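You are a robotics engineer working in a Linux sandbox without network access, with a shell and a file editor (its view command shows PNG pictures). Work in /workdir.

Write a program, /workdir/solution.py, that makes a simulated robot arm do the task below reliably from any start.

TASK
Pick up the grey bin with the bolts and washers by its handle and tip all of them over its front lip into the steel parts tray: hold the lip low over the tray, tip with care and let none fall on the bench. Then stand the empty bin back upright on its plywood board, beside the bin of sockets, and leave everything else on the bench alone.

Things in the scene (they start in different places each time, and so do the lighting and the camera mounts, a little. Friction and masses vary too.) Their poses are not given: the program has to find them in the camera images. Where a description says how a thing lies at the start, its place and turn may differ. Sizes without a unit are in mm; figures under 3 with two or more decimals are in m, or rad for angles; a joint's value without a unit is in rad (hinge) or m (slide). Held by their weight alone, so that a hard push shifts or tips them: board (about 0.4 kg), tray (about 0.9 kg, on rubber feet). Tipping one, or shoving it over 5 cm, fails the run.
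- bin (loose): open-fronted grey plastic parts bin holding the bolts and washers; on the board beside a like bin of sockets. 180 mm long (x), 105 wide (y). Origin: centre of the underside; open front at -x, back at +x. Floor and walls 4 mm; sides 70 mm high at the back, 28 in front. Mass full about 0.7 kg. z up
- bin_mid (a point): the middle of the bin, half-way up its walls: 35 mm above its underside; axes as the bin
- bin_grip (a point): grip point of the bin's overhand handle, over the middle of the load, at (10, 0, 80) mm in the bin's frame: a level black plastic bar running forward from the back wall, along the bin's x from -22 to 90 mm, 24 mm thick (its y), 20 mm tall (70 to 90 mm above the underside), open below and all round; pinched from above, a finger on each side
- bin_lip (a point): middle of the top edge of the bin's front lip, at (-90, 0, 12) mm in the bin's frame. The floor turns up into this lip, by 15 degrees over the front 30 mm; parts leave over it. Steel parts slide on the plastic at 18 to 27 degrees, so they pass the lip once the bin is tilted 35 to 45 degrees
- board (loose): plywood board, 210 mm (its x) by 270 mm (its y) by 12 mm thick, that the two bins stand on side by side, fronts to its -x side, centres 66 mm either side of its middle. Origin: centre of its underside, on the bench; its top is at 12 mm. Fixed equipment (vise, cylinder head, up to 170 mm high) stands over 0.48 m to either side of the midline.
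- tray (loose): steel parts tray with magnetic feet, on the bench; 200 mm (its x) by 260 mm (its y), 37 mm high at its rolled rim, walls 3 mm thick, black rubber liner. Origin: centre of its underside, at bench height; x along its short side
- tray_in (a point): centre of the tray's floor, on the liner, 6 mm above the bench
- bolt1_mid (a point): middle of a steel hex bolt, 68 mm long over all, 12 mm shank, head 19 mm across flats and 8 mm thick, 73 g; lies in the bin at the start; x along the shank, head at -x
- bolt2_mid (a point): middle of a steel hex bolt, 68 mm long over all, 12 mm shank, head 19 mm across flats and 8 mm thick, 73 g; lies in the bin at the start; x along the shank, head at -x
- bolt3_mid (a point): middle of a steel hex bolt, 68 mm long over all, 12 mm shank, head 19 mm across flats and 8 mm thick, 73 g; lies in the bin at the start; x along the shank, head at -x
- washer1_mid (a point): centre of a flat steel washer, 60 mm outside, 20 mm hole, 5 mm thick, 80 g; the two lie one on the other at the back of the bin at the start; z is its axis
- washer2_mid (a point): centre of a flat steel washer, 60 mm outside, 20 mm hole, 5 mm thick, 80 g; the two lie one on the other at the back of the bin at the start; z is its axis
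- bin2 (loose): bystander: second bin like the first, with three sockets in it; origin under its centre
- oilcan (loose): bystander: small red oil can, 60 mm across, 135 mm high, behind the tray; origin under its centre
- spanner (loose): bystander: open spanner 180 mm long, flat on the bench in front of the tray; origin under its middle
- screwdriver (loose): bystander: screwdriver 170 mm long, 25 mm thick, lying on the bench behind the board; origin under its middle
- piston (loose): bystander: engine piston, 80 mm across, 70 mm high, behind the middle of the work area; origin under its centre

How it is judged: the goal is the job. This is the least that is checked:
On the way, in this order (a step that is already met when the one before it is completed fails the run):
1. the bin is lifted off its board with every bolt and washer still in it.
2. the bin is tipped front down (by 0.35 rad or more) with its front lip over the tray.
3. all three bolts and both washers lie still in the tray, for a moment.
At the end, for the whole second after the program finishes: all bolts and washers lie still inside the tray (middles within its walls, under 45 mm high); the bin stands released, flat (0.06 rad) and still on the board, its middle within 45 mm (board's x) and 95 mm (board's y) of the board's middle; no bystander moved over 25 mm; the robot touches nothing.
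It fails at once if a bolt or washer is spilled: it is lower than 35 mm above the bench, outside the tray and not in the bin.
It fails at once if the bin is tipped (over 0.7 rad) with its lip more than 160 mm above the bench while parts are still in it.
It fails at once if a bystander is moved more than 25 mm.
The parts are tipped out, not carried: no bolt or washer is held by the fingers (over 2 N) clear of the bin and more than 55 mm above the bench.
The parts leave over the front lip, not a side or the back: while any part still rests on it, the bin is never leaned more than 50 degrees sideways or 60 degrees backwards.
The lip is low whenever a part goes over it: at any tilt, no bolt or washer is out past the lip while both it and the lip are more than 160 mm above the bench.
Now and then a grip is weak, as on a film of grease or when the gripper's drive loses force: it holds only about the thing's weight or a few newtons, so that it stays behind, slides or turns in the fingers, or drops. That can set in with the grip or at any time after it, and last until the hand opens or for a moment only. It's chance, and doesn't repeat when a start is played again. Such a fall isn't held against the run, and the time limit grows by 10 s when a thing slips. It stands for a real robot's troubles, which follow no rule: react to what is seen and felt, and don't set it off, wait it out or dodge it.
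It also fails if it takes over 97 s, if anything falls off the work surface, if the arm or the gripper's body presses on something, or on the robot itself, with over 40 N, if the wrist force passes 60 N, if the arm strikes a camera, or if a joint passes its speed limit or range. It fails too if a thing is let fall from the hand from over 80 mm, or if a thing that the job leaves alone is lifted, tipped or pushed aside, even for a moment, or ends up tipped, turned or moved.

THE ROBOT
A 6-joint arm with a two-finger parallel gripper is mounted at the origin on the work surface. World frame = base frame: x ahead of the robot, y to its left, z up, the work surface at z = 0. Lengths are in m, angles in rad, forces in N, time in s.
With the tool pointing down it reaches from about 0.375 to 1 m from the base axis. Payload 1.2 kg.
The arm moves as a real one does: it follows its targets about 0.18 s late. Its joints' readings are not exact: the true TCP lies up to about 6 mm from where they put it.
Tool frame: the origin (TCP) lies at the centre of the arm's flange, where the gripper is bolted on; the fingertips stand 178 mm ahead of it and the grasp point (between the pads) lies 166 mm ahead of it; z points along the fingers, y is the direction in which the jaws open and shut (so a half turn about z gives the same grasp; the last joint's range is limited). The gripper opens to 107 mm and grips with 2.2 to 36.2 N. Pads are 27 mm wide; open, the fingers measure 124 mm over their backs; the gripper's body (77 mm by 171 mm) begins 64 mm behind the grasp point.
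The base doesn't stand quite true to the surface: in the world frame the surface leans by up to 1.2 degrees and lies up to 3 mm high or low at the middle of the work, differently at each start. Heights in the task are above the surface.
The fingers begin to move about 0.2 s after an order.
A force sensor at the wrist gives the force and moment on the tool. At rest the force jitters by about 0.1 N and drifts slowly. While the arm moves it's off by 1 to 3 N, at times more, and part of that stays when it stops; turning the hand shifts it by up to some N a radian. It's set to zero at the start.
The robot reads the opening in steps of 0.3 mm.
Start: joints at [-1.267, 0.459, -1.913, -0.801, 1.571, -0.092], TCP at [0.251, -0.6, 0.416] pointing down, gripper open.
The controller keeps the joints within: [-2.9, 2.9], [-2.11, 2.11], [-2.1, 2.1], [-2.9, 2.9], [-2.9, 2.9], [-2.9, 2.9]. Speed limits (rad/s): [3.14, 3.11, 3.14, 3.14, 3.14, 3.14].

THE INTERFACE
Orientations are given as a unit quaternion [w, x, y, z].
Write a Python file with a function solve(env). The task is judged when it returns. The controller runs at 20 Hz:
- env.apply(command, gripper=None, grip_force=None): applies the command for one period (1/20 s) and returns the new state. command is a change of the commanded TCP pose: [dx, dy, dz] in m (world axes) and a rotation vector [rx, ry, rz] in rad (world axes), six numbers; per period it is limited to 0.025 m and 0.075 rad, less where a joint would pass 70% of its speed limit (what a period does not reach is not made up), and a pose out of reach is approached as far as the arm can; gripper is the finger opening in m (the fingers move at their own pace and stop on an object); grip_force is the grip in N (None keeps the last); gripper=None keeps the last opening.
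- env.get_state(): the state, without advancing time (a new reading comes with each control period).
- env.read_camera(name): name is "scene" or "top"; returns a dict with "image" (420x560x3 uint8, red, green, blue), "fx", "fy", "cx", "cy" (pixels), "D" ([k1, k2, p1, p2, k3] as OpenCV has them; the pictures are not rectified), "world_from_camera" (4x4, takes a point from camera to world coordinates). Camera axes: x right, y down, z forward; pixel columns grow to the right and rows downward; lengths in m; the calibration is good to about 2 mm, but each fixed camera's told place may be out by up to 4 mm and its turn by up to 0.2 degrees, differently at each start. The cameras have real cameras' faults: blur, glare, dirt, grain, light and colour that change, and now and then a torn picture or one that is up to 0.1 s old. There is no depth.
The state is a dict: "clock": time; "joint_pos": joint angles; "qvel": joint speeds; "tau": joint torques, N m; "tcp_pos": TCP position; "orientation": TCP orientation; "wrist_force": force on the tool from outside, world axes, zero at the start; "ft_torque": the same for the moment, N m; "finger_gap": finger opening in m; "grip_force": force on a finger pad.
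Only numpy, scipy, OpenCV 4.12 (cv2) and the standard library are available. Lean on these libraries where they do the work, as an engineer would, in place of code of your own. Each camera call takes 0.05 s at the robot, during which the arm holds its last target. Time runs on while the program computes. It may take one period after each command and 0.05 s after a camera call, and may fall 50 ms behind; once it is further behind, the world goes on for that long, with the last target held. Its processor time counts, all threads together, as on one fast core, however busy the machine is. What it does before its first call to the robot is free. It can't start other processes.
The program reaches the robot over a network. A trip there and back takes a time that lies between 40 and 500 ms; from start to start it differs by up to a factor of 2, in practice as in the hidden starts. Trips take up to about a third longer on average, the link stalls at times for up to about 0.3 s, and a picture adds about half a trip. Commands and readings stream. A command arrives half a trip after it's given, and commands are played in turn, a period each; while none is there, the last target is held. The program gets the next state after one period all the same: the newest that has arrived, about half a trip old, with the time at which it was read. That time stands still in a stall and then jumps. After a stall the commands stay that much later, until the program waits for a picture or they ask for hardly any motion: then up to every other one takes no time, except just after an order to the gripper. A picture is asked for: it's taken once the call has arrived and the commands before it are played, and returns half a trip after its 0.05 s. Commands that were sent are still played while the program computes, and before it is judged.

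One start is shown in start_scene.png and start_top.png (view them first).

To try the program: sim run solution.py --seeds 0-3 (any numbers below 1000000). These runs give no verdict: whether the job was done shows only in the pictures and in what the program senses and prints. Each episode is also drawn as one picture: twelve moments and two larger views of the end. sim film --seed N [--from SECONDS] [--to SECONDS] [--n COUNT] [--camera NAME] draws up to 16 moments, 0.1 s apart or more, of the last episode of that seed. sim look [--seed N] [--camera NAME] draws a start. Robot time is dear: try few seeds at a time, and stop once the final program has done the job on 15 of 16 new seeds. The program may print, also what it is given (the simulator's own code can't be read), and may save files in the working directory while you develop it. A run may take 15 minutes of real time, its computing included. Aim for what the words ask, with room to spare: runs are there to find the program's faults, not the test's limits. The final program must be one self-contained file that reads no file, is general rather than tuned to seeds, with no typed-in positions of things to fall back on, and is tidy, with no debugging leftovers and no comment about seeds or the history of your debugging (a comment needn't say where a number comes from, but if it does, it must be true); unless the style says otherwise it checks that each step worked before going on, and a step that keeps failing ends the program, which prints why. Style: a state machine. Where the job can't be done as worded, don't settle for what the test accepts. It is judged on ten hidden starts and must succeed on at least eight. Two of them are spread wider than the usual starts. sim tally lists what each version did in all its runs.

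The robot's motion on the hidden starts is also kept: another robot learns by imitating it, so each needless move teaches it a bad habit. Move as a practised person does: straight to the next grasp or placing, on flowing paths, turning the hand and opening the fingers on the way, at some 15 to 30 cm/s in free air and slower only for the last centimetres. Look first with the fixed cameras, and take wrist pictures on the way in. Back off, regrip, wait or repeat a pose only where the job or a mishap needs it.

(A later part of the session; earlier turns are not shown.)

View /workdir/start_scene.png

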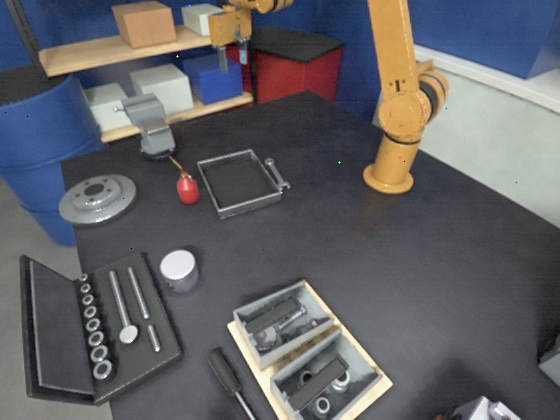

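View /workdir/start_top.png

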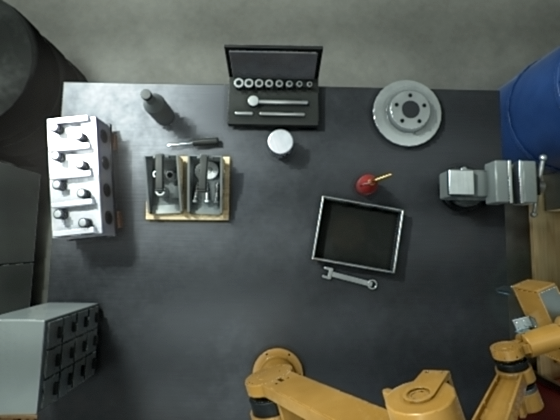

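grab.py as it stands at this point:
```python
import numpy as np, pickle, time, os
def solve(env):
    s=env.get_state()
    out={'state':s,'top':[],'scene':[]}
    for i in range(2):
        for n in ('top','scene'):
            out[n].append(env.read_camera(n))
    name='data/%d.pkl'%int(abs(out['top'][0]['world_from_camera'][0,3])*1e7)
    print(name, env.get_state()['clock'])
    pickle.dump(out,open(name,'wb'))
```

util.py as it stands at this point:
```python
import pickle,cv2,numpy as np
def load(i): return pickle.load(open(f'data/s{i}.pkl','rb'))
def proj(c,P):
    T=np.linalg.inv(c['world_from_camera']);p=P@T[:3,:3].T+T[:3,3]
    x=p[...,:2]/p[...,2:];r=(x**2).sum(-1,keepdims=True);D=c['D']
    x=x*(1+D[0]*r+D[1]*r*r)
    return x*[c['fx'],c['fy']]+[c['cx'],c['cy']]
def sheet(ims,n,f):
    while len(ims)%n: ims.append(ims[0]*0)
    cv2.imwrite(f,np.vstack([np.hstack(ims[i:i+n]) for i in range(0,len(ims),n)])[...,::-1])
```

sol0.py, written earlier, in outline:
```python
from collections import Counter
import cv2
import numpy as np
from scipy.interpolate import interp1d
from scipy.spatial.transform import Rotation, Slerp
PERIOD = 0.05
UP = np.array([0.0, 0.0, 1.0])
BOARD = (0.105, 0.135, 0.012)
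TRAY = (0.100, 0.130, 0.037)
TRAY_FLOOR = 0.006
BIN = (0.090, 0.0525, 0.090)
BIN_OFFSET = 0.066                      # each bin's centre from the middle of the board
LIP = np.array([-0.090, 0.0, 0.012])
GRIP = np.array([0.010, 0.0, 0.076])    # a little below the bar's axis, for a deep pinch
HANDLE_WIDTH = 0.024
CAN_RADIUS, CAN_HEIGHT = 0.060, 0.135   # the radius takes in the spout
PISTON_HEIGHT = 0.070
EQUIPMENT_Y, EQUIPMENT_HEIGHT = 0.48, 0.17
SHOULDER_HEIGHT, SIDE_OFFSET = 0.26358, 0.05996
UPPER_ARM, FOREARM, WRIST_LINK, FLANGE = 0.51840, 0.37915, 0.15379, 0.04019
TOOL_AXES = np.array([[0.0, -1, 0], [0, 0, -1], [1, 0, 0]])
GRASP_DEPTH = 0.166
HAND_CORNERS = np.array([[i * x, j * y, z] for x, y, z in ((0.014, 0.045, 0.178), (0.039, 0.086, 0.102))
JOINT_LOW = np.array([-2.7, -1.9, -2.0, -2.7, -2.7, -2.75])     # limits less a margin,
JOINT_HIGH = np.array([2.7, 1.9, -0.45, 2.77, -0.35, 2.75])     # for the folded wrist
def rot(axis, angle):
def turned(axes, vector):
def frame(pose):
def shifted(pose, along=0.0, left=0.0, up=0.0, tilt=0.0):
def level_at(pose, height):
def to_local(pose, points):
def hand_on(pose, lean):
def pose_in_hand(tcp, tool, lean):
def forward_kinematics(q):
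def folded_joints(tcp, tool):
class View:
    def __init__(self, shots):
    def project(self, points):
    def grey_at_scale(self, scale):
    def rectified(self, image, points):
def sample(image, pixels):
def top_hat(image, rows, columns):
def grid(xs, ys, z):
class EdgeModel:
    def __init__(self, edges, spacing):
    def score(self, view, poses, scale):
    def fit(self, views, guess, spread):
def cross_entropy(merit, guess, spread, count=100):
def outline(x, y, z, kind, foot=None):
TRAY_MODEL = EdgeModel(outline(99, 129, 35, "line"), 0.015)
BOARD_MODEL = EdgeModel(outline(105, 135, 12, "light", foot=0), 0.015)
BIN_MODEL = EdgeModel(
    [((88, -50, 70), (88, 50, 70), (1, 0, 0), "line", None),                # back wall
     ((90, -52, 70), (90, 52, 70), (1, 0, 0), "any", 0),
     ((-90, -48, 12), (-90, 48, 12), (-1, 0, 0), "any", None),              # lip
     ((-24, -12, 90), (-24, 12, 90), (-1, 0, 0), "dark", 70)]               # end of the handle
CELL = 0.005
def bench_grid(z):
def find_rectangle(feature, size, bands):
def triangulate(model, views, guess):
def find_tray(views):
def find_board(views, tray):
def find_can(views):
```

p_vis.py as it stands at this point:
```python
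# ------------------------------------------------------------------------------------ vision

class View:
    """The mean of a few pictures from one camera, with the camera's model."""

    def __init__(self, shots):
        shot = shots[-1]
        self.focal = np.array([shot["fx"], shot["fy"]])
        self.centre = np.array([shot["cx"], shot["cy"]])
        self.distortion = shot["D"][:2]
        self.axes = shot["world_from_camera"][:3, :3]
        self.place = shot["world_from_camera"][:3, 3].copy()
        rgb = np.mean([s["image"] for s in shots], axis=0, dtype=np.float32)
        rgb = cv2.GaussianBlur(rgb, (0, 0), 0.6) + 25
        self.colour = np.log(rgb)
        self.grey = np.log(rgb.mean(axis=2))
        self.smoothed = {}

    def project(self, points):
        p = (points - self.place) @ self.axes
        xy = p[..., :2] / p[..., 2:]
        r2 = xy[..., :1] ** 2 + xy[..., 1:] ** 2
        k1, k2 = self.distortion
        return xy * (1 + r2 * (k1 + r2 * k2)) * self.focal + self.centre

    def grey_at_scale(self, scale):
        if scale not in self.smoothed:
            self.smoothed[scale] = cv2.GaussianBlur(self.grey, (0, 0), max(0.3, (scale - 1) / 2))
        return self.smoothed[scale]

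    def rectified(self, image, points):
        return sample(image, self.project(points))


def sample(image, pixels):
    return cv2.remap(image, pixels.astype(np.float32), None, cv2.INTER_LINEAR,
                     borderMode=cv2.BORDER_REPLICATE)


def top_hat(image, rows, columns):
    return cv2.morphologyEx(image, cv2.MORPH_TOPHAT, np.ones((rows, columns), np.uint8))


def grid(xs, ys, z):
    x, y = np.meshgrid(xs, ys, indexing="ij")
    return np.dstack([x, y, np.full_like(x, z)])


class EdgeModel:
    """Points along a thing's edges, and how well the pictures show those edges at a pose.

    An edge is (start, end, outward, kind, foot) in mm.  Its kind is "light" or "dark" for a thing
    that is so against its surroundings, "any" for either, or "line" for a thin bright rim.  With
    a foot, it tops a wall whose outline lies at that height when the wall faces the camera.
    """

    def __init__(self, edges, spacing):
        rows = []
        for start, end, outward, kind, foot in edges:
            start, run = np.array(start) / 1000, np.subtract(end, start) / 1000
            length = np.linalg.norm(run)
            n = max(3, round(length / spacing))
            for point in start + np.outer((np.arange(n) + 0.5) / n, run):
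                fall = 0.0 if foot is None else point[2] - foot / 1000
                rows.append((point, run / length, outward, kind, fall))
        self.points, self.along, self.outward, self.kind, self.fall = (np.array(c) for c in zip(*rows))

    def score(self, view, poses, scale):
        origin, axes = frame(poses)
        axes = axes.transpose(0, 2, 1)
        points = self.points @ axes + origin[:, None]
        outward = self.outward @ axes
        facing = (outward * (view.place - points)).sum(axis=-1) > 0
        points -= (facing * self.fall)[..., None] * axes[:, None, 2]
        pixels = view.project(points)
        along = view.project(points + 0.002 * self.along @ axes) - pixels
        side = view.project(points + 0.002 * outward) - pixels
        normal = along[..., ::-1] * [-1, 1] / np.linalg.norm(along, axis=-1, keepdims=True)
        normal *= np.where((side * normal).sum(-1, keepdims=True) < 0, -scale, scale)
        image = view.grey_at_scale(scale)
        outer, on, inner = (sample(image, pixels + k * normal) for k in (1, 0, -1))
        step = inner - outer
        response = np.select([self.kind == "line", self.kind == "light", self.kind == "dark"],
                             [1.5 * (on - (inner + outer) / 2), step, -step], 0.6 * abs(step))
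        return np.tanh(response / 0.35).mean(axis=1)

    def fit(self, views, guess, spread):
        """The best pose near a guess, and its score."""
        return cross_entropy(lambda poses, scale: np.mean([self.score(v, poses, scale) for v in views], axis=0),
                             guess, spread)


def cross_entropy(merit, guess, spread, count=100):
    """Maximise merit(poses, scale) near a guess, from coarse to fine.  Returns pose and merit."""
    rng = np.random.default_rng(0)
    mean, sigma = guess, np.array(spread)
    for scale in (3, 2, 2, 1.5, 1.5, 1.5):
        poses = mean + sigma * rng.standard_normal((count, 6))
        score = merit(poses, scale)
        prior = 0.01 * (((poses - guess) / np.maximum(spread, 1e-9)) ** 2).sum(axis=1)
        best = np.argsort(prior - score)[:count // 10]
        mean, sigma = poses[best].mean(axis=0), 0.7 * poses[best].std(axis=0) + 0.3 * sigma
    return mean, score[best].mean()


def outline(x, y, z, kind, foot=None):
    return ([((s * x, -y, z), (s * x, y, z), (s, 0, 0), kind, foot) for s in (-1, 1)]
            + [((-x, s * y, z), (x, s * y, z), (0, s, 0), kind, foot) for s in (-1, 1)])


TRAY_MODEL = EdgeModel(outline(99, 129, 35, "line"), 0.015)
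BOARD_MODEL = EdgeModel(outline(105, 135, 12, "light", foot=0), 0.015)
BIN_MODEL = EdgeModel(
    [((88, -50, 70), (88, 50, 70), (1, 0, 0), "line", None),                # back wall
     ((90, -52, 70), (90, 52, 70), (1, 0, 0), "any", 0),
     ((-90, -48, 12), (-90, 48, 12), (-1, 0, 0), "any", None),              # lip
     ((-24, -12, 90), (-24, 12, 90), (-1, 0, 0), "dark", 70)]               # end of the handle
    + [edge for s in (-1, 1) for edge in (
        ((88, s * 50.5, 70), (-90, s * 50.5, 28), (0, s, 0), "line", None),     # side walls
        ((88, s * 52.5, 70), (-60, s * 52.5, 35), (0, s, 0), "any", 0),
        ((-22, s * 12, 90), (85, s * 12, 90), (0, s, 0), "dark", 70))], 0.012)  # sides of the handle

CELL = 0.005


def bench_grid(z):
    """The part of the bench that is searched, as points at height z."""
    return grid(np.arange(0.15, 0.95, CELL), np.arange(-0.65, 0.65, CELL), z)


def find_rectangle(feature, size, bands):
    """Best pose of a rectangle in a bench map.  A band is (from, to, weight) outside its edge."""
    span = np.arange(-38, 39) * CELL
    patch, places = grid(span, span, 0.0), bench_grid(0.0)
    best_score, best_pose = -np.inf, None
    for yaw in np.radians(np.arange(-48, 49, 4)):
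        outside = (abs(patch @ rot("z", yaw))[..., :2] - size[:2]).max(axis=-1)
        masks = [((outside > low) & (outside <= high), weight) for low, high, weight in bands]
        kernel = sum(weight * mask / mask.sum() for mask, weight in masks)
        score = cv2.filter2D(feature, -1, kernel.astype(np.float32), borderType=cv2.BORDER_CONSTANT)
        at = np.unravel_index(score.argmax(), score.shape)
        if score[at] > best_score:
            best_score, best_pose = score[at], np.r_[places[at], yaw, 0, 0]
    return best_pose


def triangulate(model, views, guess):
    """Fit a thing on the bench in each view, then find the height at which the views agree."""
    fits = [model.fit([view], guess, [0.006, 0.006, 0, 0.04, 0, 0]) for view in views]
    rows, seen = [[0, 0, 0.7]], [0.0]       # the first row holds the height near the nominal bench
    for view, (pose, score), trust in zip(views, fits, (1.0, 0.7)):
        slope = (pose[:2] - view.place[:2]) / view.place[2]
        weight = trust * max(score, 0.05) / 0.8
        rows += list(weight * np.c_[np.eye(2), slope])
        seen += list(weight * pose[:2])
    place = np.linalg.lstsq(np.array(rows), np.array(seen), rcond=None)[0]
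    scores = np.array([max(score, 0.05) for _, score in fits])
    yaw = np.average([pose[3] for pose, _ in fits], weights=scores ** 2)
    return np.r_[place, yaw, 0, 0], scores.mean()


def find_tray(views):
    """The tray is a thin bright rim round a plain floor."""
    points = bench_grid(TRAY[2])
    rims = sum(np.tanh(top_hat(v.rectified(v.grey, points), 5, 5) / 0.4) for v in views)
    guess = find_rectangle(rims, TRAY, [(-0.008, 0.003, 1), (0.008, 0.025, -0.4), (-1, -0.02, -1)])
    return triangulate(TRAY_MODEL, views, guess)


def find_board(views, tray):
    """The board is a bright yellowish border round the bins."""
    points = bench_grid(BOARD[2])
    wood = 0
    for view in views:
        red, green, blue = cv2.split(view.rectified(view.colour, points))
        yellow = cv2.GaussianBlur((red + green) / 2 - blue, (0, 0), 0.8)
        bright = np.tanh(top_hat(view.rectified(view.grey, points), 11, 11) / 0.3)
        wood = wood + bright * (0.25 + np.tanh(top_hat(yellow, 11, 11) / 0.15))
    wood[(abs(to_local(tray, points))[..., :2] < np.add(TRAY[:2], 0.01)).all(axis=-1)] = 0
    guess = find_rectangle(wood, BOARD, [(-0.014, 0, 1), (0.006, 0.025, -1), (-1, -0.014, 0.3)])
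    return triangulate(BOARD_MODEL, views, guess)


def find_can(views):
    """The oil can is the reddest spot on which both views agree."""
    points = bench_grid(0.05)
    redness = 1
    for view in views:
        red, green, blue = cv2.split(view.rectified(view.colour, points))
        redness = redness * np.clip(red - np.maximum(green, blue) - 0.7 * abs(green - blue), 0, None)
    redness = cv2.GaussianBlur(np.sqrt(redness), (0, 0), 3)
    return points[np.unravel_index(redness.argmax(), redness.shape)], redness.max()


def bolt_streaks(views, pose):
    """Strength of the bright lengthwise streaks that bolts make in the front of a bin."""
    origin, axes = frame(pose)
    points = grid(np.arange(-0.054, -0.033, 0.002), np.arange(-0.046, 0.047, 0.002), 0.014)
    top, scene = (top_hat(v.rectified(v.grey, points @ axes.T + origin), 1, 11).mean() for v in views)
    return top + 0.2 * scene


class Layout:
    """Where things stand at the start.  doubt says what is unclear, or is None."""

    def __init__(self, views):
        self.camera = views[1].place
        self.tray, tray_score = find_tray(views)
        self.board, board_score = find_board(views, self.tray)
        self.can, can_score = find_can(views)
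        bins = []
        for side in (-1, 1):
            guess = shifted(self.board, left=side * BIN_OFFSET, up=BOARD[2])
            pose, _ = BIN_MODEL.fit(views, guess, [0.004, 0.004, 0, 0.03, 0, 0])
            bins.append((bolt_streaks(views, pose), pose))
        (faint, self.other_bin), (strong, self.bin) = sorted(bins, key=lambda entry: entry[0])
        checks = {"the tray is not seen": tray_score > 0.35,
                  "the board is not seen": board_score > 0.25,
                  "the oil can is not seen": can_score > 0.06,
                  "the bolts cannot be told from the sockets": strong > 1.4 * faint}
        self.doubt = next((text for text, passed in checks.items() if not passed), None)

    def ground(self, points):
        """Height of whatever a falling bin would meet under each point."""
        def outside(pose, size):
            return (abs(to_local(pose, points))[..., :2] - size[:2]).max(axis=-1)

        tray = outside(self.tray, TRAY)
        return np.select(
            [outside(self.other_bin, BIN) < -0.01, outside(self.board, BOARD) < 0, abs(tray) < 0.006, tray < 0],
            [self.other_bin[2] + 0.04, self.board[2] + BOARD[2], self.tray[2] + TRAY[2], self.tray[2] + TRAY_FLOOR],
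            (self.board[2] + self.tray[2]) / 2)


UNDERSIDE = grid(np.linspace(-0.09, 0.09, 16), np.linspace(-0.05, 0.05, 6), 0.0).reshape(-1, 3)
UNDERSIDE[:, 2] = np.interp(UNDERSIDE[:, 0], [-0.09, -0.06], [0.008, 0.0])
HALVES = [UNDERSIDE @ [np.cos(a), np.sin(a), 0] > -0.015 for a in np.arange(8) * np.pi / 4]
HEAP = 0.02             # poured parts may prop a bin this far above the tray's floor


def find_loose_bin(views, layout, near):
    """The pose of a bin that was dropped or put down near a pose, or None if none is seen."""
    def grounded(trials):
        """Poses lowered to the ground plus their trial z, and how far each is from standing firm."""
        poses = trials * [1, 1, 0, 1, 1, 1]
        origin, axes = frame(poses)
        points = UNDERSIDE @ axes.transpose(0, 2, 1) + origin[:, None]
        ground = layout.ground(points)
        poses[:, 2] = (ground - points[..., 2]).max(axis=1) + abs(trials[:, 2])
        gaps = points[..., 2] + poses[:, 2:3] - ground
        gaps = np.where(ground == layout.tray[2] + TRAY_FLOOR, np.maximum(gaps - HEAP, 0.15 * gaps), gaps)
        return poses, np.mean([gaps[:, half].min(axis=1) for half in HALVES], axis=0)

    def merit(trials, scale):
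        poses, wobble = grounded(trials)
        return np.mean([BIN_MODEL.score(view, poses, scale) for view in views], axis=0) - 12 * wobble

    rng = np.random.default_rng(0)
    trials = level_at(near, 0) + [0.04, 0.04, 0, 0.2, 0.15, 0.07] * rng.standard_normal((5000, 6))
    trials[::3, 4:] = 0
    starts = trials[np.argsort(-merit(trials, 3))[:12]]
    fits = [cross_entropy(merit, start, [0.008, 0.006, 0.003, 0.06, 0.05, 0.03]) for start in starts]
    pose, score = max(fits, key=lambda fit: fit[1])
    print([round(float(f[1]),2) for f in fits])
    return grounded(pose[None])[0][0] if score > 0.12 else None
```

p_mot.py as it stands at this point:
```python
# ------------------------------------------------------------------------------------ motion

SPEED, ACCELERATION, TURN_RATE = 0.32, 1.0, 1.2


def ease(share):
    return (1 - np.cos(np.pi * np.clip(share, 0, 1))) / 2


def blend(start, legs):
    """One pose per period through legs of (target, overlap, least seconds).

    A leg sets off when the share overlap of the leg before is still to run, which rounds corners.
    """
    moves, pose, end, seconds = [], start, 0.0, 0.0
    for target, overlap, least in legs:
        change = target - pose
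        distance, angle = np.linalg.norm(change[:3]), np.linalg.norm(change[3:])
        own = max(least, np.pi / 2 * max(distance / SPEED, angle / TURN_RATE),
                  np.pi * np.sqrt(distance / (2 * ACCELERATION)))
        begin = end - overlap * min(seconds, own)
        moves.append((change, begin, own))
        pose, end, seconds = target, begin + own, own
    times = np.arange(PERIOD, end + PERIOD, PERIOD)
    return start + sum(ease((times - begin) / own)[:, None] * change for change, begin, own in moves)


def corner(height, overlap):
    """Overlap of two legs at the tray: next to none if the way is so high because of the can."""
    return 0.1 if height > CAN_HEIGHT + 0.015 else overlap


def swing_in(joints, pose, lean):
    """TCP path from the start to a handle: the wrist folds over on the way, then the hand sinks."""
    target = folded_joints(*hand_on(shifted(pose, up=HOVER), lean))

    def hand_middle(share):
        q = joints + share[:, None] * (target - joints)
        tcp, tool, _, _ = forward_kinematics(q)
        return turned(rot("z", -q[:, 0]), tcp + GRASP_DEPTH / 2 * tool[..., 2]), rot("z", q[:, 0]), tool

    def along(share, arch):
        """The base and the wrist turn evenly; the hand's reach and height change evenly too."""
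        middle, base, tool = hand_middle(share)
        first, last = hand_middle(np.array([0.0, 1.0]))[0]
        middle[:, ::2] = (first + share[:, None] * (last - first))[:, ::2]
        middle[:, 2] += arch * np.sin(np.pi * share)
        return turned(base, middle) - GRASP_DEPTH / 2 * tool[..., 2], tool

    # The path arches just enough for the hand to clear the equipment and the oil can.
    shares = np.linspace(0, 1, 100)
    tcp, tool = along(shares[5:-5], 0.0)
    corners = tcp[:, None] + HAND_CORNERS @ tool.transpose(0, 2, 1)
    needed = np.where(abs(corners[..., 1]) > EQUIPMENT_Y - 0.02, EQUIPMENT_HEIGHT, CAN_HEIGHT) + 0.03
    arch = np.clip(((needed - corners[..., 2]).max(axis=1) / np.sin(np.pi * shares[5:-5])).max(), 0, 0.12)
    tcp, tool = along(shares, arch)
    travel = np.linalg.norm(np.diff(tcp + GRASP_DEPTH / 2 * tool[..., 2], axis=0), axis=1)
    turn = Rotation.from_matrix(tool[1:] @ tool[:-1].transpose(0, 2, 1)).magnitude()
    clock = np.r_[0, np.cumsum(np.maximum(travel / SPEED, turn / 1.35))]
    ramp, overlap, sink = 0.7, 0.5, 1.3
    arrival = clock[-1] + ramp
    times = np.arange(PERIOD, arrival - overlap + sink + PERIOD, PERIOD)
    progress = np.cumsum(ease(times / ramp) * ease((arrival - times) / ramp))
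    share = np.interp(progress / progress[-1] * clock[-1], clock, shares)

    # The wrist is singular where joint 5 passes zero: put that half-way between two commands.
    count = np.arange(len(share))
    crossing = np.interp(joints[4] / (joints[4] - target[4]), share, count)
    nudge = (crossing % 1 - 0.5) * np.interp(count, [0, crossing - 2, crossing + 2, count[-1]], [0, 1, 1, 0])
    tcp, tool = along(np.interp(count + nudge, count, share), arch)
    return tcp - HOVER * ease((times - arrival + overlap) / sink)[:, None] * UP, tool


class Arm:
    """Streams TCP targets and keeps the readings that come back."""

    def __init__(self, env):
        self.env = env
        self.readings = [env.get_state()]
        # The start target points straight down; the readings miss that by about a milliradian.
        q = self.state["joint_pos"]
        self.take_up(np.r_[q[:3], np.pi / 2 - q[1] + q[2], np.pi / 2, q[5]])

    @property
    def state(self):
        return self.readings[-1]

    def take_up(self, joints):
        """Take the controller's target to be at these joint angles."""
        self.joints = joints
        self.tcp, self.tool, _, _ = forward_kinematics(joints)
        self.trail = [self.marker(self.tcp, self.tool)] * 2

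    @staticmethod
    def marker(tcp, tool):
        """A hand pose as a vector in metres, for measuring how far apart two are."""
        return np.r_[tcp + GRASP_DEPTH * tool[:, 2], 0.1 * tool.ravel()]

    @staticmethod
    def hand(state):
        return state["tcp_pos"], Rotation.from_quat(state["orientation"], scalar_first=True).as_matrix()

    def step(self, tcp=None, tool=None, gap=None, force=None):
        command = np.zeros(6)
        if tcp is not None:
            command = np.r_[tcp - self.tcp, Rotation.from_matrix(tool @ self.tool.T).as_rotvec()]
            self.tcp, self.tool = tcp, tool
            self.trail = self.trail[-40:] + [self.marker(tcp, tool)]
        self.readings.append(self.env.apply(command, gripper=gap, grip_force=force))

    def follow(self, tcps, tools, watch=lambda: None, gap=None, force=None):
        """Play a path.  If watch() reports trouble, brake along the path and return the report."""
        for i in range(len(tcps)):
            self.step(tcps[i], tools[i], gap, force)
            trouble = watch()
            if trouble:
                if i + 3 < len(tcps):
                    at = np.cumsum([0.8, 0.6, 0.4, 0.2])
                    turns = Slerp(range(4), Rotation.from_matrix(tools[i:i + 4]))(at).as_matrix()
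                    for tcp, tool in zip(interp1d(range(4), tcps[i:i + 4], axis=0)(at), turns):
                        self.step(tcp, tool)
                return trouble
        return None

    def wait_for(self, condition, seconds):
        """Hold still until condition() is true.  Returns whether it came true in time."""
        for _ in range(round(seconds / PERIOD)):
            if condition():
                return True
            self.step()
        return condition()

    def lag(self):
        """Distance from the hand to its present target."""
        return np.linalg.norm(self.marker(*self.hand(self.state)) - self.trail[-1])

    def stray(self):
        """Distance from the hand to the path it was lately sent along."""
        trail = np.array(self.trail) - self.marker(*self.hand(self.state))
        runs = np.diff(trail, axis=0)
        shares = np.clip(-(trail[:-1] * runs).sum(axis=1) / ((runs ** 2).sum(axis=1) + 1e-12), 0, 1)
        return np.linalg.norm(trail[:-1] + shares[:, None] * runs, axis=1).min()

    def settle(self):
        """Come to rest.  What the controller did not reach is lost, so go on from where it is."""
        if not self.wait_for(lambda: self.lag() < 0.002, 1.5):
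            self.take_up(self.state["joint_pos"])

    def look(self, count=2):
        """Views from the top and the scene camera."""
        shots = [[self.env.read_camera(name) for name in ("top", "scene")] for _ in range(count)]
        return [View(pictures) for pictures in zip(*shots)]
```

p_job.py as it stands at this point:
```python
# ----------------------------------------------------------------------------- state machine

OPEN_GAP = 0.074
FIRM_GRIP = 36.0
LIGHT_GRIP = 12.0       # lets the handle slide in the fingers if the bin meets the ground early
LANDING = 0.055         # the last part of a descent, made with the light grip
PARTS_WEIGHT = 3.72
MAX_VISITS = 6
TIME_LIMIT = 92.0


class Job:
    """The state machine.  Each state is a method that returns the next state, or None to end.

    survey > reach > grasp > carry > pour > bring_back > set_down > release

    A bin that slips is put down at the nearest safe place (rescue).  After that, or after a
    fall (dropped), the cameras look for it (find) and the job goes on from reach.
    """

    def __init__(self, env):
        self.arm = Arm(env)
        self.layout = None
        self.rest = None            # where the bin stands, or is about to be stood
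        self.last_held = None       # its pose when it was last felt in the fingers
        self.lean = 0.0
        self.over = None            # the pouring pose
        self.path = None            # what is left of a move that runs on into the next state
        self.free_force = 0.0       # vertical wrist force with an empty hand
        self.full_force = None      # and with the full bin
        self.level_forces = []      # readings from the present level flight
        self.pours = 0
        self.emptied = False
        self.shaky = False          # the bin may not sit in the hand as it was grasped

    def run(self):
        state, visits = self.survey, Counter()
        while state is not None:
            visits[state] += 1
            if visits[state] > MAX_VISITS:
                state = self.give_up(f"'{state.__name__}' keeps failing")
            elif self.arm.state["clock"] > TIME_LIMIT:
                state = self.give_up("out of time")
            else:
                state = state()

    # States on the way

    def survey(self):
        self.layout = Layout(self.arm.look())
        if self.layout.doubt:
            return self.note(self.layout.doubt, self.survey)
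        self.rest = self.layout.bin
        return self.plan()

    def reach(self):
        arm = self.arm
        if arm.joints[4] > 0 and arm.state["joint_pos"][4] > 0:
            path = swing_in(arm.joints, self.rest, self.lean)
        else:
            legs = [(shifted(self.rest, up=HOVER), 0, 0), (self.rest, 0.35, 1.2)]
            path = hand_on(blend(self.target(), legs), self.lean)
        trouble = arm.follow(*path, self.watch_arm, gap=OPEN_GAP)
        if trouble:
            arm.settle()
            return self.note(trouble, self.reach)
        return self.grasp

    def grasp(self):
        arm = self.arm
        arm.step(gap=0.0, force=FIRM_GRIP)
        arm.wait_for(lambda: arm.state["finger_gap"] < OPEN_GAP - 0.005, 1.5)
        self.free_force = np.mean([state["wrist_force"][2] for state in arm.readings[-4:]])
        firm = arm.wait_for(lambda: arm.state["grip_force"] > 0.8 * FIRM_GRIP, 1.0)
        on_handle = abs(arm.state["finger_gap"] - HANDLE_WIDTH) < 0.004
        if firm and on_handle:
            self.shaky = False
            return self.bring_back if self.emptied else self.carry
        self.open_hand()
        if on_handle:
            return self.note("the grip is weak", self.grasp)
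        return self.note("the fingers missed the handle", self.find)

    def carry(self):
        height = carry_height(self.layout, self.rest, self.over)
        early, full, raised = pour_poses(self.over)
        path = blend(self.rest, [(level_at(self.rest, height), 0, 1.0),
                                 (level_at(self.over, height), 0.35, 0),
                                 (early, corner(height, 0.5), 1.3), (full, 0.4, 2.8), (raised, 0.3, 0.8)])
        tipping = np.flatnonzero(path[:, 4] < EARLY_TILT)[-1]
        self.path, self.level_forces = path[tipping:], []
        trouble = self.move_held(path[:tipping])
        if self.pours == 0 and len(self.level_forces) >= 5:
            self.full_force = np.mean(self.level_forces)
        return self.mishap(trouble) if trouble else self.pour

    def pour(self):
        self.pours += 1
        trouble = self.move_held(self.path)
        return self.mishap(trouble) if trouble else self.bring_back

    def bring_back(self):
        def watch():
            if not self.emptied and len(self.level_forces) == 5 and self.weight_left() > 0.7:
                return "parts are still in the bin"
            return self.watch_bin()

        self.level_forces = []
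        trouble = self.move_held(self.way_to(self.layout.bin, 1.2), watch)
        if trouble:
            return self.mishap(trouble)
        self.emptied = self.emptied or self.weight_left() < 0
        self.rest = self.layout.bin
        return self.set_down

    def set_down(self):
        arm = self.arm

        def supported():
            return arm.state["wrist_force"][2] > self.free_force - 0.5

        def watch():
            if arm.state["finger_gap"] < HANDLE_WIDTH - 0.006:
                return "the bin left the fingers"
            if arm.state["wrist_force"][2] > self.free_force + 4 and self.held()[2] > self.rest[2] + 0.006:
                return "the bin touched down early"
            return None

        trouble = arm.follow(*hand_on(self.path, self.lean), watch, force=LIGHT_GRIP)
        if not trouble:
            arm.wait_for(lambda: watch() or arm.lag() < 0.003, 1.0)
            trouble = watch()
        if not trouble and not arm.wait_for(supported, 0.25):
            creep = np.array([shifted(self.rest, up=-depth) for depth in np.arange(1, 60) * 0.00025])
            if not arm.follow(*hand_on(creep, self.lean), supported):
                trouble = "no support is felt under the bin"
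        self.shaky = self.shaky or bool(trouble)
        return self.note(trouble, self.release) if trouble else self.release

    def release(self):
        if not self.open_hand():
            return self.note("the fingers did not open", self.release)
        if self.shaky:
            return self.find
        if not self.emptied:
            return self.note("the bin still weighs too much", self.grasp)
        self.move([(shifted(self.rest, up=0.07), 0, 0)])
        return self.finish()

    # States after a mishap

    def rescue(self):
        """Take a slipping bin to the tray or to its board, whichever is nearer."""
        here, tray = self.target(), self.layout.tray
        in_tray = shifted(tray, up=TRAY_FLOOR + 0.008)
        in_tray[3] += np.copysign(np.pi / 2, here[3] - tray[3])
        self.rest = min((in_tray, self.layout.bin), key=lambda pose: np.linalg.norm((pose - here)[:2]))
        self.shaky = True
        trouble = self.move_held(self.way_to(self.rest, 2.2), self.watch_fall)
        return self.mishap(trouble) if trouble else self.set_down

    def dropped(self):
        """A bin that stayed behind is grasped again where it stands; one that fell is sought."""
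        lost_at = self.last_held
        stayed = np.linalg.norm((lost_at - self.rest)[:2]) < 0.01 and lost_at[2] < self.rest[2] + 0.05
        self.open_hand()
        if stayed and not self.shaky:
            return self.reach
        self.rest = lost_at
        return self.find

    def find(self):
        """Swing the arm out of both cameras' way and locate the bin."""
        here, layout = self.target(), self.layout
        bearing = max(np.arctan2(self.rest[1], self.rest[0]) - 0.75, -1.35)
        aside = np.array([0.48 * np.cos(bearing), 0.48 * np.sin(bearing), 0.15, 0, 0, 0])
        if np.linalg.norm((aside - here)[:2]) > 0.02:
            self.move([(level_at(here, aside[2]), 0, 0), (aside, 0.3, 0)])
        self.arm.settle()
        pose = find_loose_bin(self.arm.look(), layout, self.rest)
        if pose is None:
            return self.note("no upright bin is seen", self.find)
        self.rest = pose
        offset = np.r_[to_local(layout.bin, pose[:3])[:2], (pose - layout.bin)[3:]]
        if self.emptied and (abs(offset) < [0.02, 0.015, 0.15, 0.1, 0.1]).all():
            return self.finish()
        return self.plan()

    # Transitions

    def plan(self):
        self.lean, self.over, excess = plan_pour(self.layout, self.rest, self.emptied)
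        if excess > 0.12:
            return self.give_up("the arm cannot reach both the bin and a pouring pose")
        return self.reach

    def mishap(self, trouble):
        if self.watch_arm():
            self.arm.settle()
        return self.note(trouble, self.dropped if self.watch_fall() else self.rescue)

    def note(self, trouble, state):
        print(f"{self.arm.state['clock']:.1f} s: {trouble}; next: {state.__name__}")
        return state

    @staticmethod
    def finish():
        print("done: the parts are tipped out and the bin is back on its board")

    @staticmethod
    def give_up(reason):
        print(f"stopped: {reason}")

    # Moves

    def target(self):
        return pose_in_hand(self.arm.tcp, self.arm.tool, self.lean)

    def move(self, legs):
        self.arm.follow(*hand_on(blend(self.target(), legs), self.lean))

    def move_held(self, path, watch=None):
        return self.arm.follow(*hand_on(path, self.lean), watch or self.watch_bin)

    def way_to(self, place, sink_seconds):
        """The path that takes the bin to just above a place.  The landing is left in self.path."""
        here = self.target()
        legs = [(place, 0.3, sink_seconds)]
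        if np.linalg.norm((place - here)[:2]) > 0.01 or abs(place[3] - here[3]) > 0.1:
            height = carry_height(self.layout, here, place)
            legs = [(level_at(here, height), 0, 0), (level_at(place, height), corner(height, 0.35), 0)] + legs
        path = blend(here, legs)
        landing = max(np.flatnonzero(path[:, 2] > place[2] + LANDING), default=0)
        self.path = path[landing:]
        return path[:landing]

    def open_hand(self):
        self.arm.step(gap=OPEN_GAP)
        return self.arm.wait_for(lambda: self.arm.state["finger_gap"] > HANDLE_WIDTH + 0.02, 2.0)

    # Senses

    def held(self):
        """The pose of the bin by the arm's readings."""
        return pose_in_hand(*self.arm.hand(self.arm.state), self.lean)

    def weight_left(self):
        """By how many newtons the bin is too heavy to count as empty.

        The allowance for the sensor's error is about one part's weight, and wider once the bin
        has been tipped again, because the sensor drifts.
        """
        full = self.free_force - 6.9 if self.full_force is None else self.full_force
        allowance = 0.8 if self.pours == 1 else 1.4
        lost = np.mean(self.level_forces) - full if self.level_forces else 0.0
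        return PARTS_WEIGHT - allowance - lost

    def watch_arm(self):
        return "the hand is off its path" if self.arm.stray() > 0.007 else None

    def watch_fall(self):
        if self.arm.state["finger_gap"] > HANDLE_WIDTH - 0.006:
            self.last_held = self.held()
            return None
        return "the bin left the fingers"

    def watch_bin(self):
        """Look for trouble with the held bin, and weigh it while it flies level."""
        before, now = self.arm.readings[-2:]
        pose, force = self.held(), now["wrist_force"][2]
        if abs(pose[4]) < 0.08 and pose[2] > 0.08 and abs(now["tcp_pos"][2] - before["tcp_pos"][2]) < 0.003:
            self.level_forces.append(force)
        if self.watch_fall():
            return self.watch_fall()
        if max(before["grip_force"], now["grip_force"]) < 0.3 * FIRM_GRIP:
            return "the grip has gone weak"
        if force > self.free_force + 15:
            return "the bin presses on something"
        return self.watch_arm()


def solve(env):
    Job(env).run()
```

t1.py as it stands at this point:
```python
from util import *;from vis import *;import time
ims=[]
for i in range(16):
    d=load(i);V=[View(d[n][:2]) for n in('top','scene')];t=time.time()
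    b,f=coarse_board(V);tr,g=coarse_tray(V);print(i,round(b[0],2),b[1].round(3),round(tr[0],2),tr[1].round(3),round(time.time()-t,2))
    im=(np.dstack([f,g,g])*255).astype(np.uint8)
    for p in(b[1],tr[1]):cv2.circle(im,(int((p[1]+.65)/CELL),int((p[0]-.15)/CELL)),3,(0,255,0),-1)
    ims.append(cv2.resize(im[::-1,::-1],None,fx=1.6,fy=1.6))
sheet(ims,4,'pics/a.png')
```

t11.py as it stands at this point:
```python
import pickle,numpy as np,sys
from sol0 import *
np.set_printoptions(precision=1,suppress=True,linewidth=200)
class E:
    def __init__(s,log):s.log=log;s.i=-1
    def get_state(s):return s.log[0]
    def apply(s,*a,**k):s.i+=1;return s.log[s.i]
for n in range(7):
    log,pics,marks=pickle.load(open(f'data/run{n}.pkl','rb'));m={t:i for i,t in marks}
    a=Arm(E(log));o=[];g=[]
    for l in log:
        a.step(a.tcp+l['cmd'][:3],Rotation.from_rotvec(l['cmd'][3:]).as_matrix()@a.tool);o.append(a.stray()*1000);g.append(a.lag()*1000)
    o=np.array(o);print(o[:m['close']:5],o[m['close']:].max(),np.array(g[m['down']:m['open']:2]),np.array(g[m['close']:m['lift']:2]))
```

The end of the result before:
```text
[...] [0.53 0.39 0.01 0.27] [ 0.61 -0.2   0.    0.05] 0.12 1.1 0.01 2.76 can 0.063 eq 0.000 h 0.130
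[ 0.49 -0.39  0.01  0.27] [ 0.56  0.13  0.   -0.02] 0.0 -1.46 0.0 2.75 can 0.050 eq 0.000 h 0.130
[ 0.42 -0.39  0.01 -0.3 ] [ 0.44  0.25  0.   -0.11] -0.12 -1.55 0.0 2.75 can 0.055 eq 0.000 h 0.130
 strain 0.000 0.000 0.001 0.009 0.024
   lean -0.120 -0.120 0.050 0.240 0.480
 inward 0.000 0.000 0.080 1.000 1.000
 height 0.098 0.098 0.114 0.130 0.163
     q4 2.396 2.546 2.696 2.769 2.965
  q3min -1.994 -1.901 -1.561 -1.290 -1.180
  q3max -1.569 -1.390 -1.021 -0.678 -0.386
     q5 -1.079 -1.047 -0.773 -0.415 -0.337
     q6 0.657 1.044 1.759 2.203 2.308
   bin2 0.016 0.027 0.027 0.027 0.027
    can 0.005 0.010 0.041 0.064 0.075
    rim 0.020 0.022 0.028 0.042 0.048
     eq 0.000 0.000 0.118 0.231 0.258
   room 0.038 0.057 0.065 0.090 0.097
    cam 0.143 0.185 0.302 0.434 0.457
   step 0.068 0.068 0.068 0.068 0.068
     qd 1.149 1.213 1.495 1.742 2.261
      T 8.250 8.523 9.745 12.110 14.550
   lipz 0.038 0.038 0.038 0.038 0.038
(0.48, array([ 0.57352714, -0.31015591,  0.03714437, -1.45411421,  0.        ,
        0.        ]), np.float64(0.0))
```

```bash
cd /workdir; python3 - <<'E'
def sub(f,*pairs):
    s=open(f).read()
    for a,b in pairs:
        assert a in s,(f,a); s=s.replace(a,b)
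    open(f,'w').write(s)
sub('p_vis.py',("    print([round(float(f[1]),2) for f in fits])\n",""),
('''def find_can(views):
    """The oil can is the reddest spot on which both views agree."""''','''def find_can(views, tray):
    """The oil can is the reddest spot near the tray, best where both views agree."""'''),
("redness = redness * np.clip(red - np.maximum(green, blue) - 0.7 * abs(green - blue), 0, None)","redness = redness * np.maximum(red - np.maximum(green, blue) - 0.7 * abs(green - blue), 0.03)"),
("(0, 0), 3)\n","(0, 0), 3)\n    redness[np.linalg.norm(points - tray[:3], axis=-1) > 0.28] = 0\n"),
("find_can(views)\n","find_can(views, self.tray)\n"),("1.4 * faint","1.3 * faint"),("score > 0.12","score > 0.15"))
sub('p_mot.py',('''    nudge = (crossing % 1 - 0.5) * np.interp(count, [0, crossing - 2, crossing + 2, count[-1]], [0, 1, 1, 0])
    tcp, tool = along(np.interp(count + nudge, count, share), arch)
''','''    if 2 < crossing < count[-1] - 2:
        near = np.interp(count, [0, crossing - 2, crossing + 2, count[-1]], [0, 1, 1, 0])
        share = np.interp(count + (crossing % 1 - 0.5) * near, count, share)
    tcp, tool = along(share, arch)
'''),
('''        if not self.wait_for(lambda: self.lag() < 0.002, 1.5):
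            self.take_up(self.state["joint_pos"])
''','''        self.wait_for(lambda: self.lag() < 0.001, 1.5)
        self.take_up(self.state["joint_pos"])
'''))
sub('p_job.py',('''        if arm.joints[4] > 0 and arm.state["joint_pos"][4] > 0:
''','''        if not self.folded:
'''),
('''        return self.grasp

    def grasp''','''        self.folded = True
        return self.grasp

    def grasp'''),
("        self.lean = 0.0\n","        self.folded = False         # the wrist has been folded over\n        self.lean = 0.0\n"),
("if self.pours == 0 and len(","if self.full_force is None and self.pours == 0 and len("),
("            if not self.emptied and len(self.level_forces) == 5 and self.weight_left() > 0.7:","            may_pour = not self.emptied and self.pours < MAX_POURS\n            if may_pour and len(self.level_forces) == 5 and self.weight_left() > 0.7:"),
('''        if not self.emptied:
            return self.note("the bin still weighs too much", self.grasp)
        self.move([(shifted(self.rest, up=0.07), 0, 0)])
        return self.finish()''','''        if not self.emptied and self.pours < MAX_POURS:
            return self.note("the bin still weighs too much", self.grasp)
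        self.move([(shifted(self.rest, up=0.07), 0, 0)])
        return self.finish() if self.emptied else self.give_up("tipping does not empty the bin")'''),
("MAX_VISITS = 6","MAX_POURS = 3\nMAX_VISITS = 6"),
('''        before, now = self.arm.readings[-2:]
        pose, force = self.held(), now["wrist_force"][2]
''','''        if fall := self.watch_fall():
            return fall
        before, now = self.arm.readings[-2:]
        pose, force = self.last_held, now["wrist_force"][2]
'''),('''        if self.watch_fall():
            return self.watch_fall()
''',''))
E
cat p_head.py p_vis.py p_plan.py p_mot.py p_job.py > sol0.py
sed -e 's/for n in range(7)/for n in [0,1,2,6,7,8,9,10,11,12]/' -e 's/m={t:i for i,t in marks}/m=0/' -e 's/;print(o\[.*/;print(n,o.max())/' t11.py > t11b.py; python3 t11b.py
sim run grab.py --seeds 100-123 > log.txt; python3 - <<'E'
import re,os
for s,n in re.findall(r'seed (\d+):.*?(data/\d+.pkl)',open('log.txt').read(),re.S):
    if os.path.exists(n): os.rename(n,f'data/s{s}.pkl')
E
cat > t14.py <<'E'
from util import load,sheet;from sol0 import *
np.set_printoptions(precision=3,suppress=True,linewidth=170)
ims=[]
for i in range(100,124):
    d=load(i);V=[View(d[n][:2]) for n in('top','scene')];L=Layout(V);lean,over,st=plan_pour(L,L.bin,False)
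    print(i,L.doubt,np.array([find_tray(V)[1],find_board(V,L.tray)[1],find_can(V,L.tray)[1],bolt_streaks(V,L.bin)/bolt_streaks(V,L.other_bin)]),L.bin[:4],L.tray[:4],to_local(L.tray,L.can)[:2],lean,over[3].round(2),st.round(2))
    im=cv2.resize(d['top'][0]['image'],None,fx=1.25,fy=1.25,interpolation=cv2.INTER_CUBIC)
    for m,p,c in((BIN_MODEL,L.bin,(255,0,0)),(TRAY_MODEL,L.tray,(0,255,0))):
        o,A=frame(p)
        for q in (V[0].project(m.points@A.T+o)+.5)*1.25-.5:im[int(round(q[1])),int(round(q[0]))]=c
    cv2.circle(im,tuple((V[0].project(L.can)*1.25).astype(int).tolist()),20,(0,255,255))
    ims.append(im[160:370,140:560])
sheet(ims,4,'pics/a.png')
E
python3 t14.py
```

View /workdir/pics/a.png

```text
0 3.49069508330656
1 2.963872777457905
2 3.6099249812058516
6 3.491782651989783
7 3.1576189551029716
8 3.146358158184538
9 3.144052085291991
10 3.7658474429457636
11 3.8453648388333708
12 3.493829765826136
100 None [0.855 0.874 0.433 6.119] [ 0.524 -0.288  0.011 -0.181] [ 0.533  0.159 -0.001  0.203] [0.158 0.015] 0.0 -1.24 0.0
101 None [ 0.87   0.81   0.401 11.9  ] [0.532 0.279 0.011 0.036] [ 0.543 -0.123 -0.001 -0.07 ] [0.171 0.025] 0.0 1.24 0.0
102 None [0.842 0.834 0.4   4.903] [ 0.595 -0.099  0.013 -0.066] [0.5   0.205 0.002 0.035] [ 0.155 -0.016] 0.0 -1.4 0.0
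103 None [0.744 0.776 0.373 8.744] [0.552 0.04  0.015 0.128] [ 0.471 -0.335  0.002  0.077] [0.155 0.008] -0.12 0.99 0.0
104 None [ 0.808  0.859  0.52  13.926] [ 0.505 -0.318  0.009 -0.138] [ 0.574  0.338 -0.001 -0.045] [ 0.167 -0.025] 0.0 -1.09 0.01
105 None [0.755 0.812 0.34  4.02 ] [ 0.482 -0.174  0.017 -0.025] [0.461 0.285 0.003 0.018] [ 0.164 -0.018] 0.0 -1.16 0.0
106 None [0.888 0.637 0.583 5.456] [0.595 0.211 0.013 0.016] [ 0.451 -0.335 -0.    -0.152] [0.149 0.044] 0.0 0.89 0.01
107 None [0.889 0.832 0.461 6.687] [ 0.461 -0.316  0.011  0.051] [ 0.431  0.104 -0.001  0.24 ] [ 0.161 -0.012] 0.0 -1.2 0.0
108 None [ 0.874  0.77   0.396 10.122] [ 0.548 -0.323  0.012 -0.082] [0.458 0.124 0.002 0.194] [ 0.168 -0.011] 0.12 -1.25 0.0
109 None [0.762 0.465 0.429 5.677] [ 0.582  0.195  0.011 -0.059] [ 0.401 -0.186 -0.002  0.001] [ 0.164 -0.009] 0.0 0.66 0.0
110 None [0.687 0.78  0.222 3.737] [ 0.495 -0.432  0.007  0.176] [ 0.444  0.27  -0.002  0.185] [ 0.173 -0.002] 0.12 -0.99 0.0
111 None [0.798 0.795 0.374 5.742] [ 0.5   -0.28   0.011  0.042] [ 0.421  0.149 -0.001  0.23 ] [0.158 0.   ] 0.0 -1.21 0.0
112 None [ 0.823  0.759  0.372 11.648] [ 0.541 -0.249  0.015 -0.165] [ 0.506  0.13   0.    -0.119] [ 0.163 -0.021] 0.0 -1.43 0.0
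113 None [0.805 0.791 0.423 5.961] [ 0.491 -0.271  0.013  0.03 ] [ 0.424  0.209  0.004 -0.163] [0.167 0.034] 0.0 -1.34 0.0
114 None [0.82  0.84  0.441 5.993] [0.532 0.213 0.01  0.063] [ 0.432 -0.232 -0.002  0.004] [0.158 0.046] -0.12 1.18 0.0
115 None [0.738 0.62  0.417 6.386] [0.52  0.311 0.013 0.121] [ 0.413 -0.28   0.002 -0.048] [0.161 0.008] 0.0 0.87 0.0
116 None [0.613 0.708 0.162 2.474] [ 0.54  -0.16   0.012  0.191] [0.529 0.311 0.    0.021] [ 0.166 -0.01 ] 0.0 -1.16 0.0
117 None [0.85  0.778 0.423 6.779] [ 0.508 -0.347  0.012 -0.101] [ 0.44   0.153  0.003 -0.053] [ 0.166 -0.014] 0.0 -1.36 0.0
118 None [0.701 0.651 0.281 5.378] [ 0.488  0.32   0.013 -0.108] [ 0.563 -0.183 -0.     0.213] [0.158 0.035] 0.12 -1.36 0.0
119 None [0.749 0.782 0.433 6.364] [ 0.504 -0.142  0.014 -0.169] [ 0.478  0.201  0.003 -0.241] [0.154 0.006] -0.12 -1.55 0.0
120 None [0.854 0.807 0.3   5.456] [ 0.577 -0.155  0.01   0.057] [ 0.446  0.246 -0.002 -0.068] [ 0.155 -0.011] 0.0 -1.25 0.0
121 None [0.765 0.85  0.282 4.195] [ 0.506 -0.115  0.01   0.058] [ 0.477  0.308 -0.001 -0.06 ] [ 0.159 -0.013] -0.12 -1.24 0.0
122 None [0.578 0.76  0.165 5.86 ] [ 0.552 -0.108  0.01  -0.116] [ 0.588  0.273 -0.    -0.214] [ 0.155 -0.   ] 0.0 -1.13 0.0
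123 None [ 0.674  0.592  0.308 10.109] [ 0.564  0.334  0.014 -0.11 ] [ 0.561 -0.151  0.001 -0.108] [ 0.166 -0.007] 0.12 1.07 0.0
```

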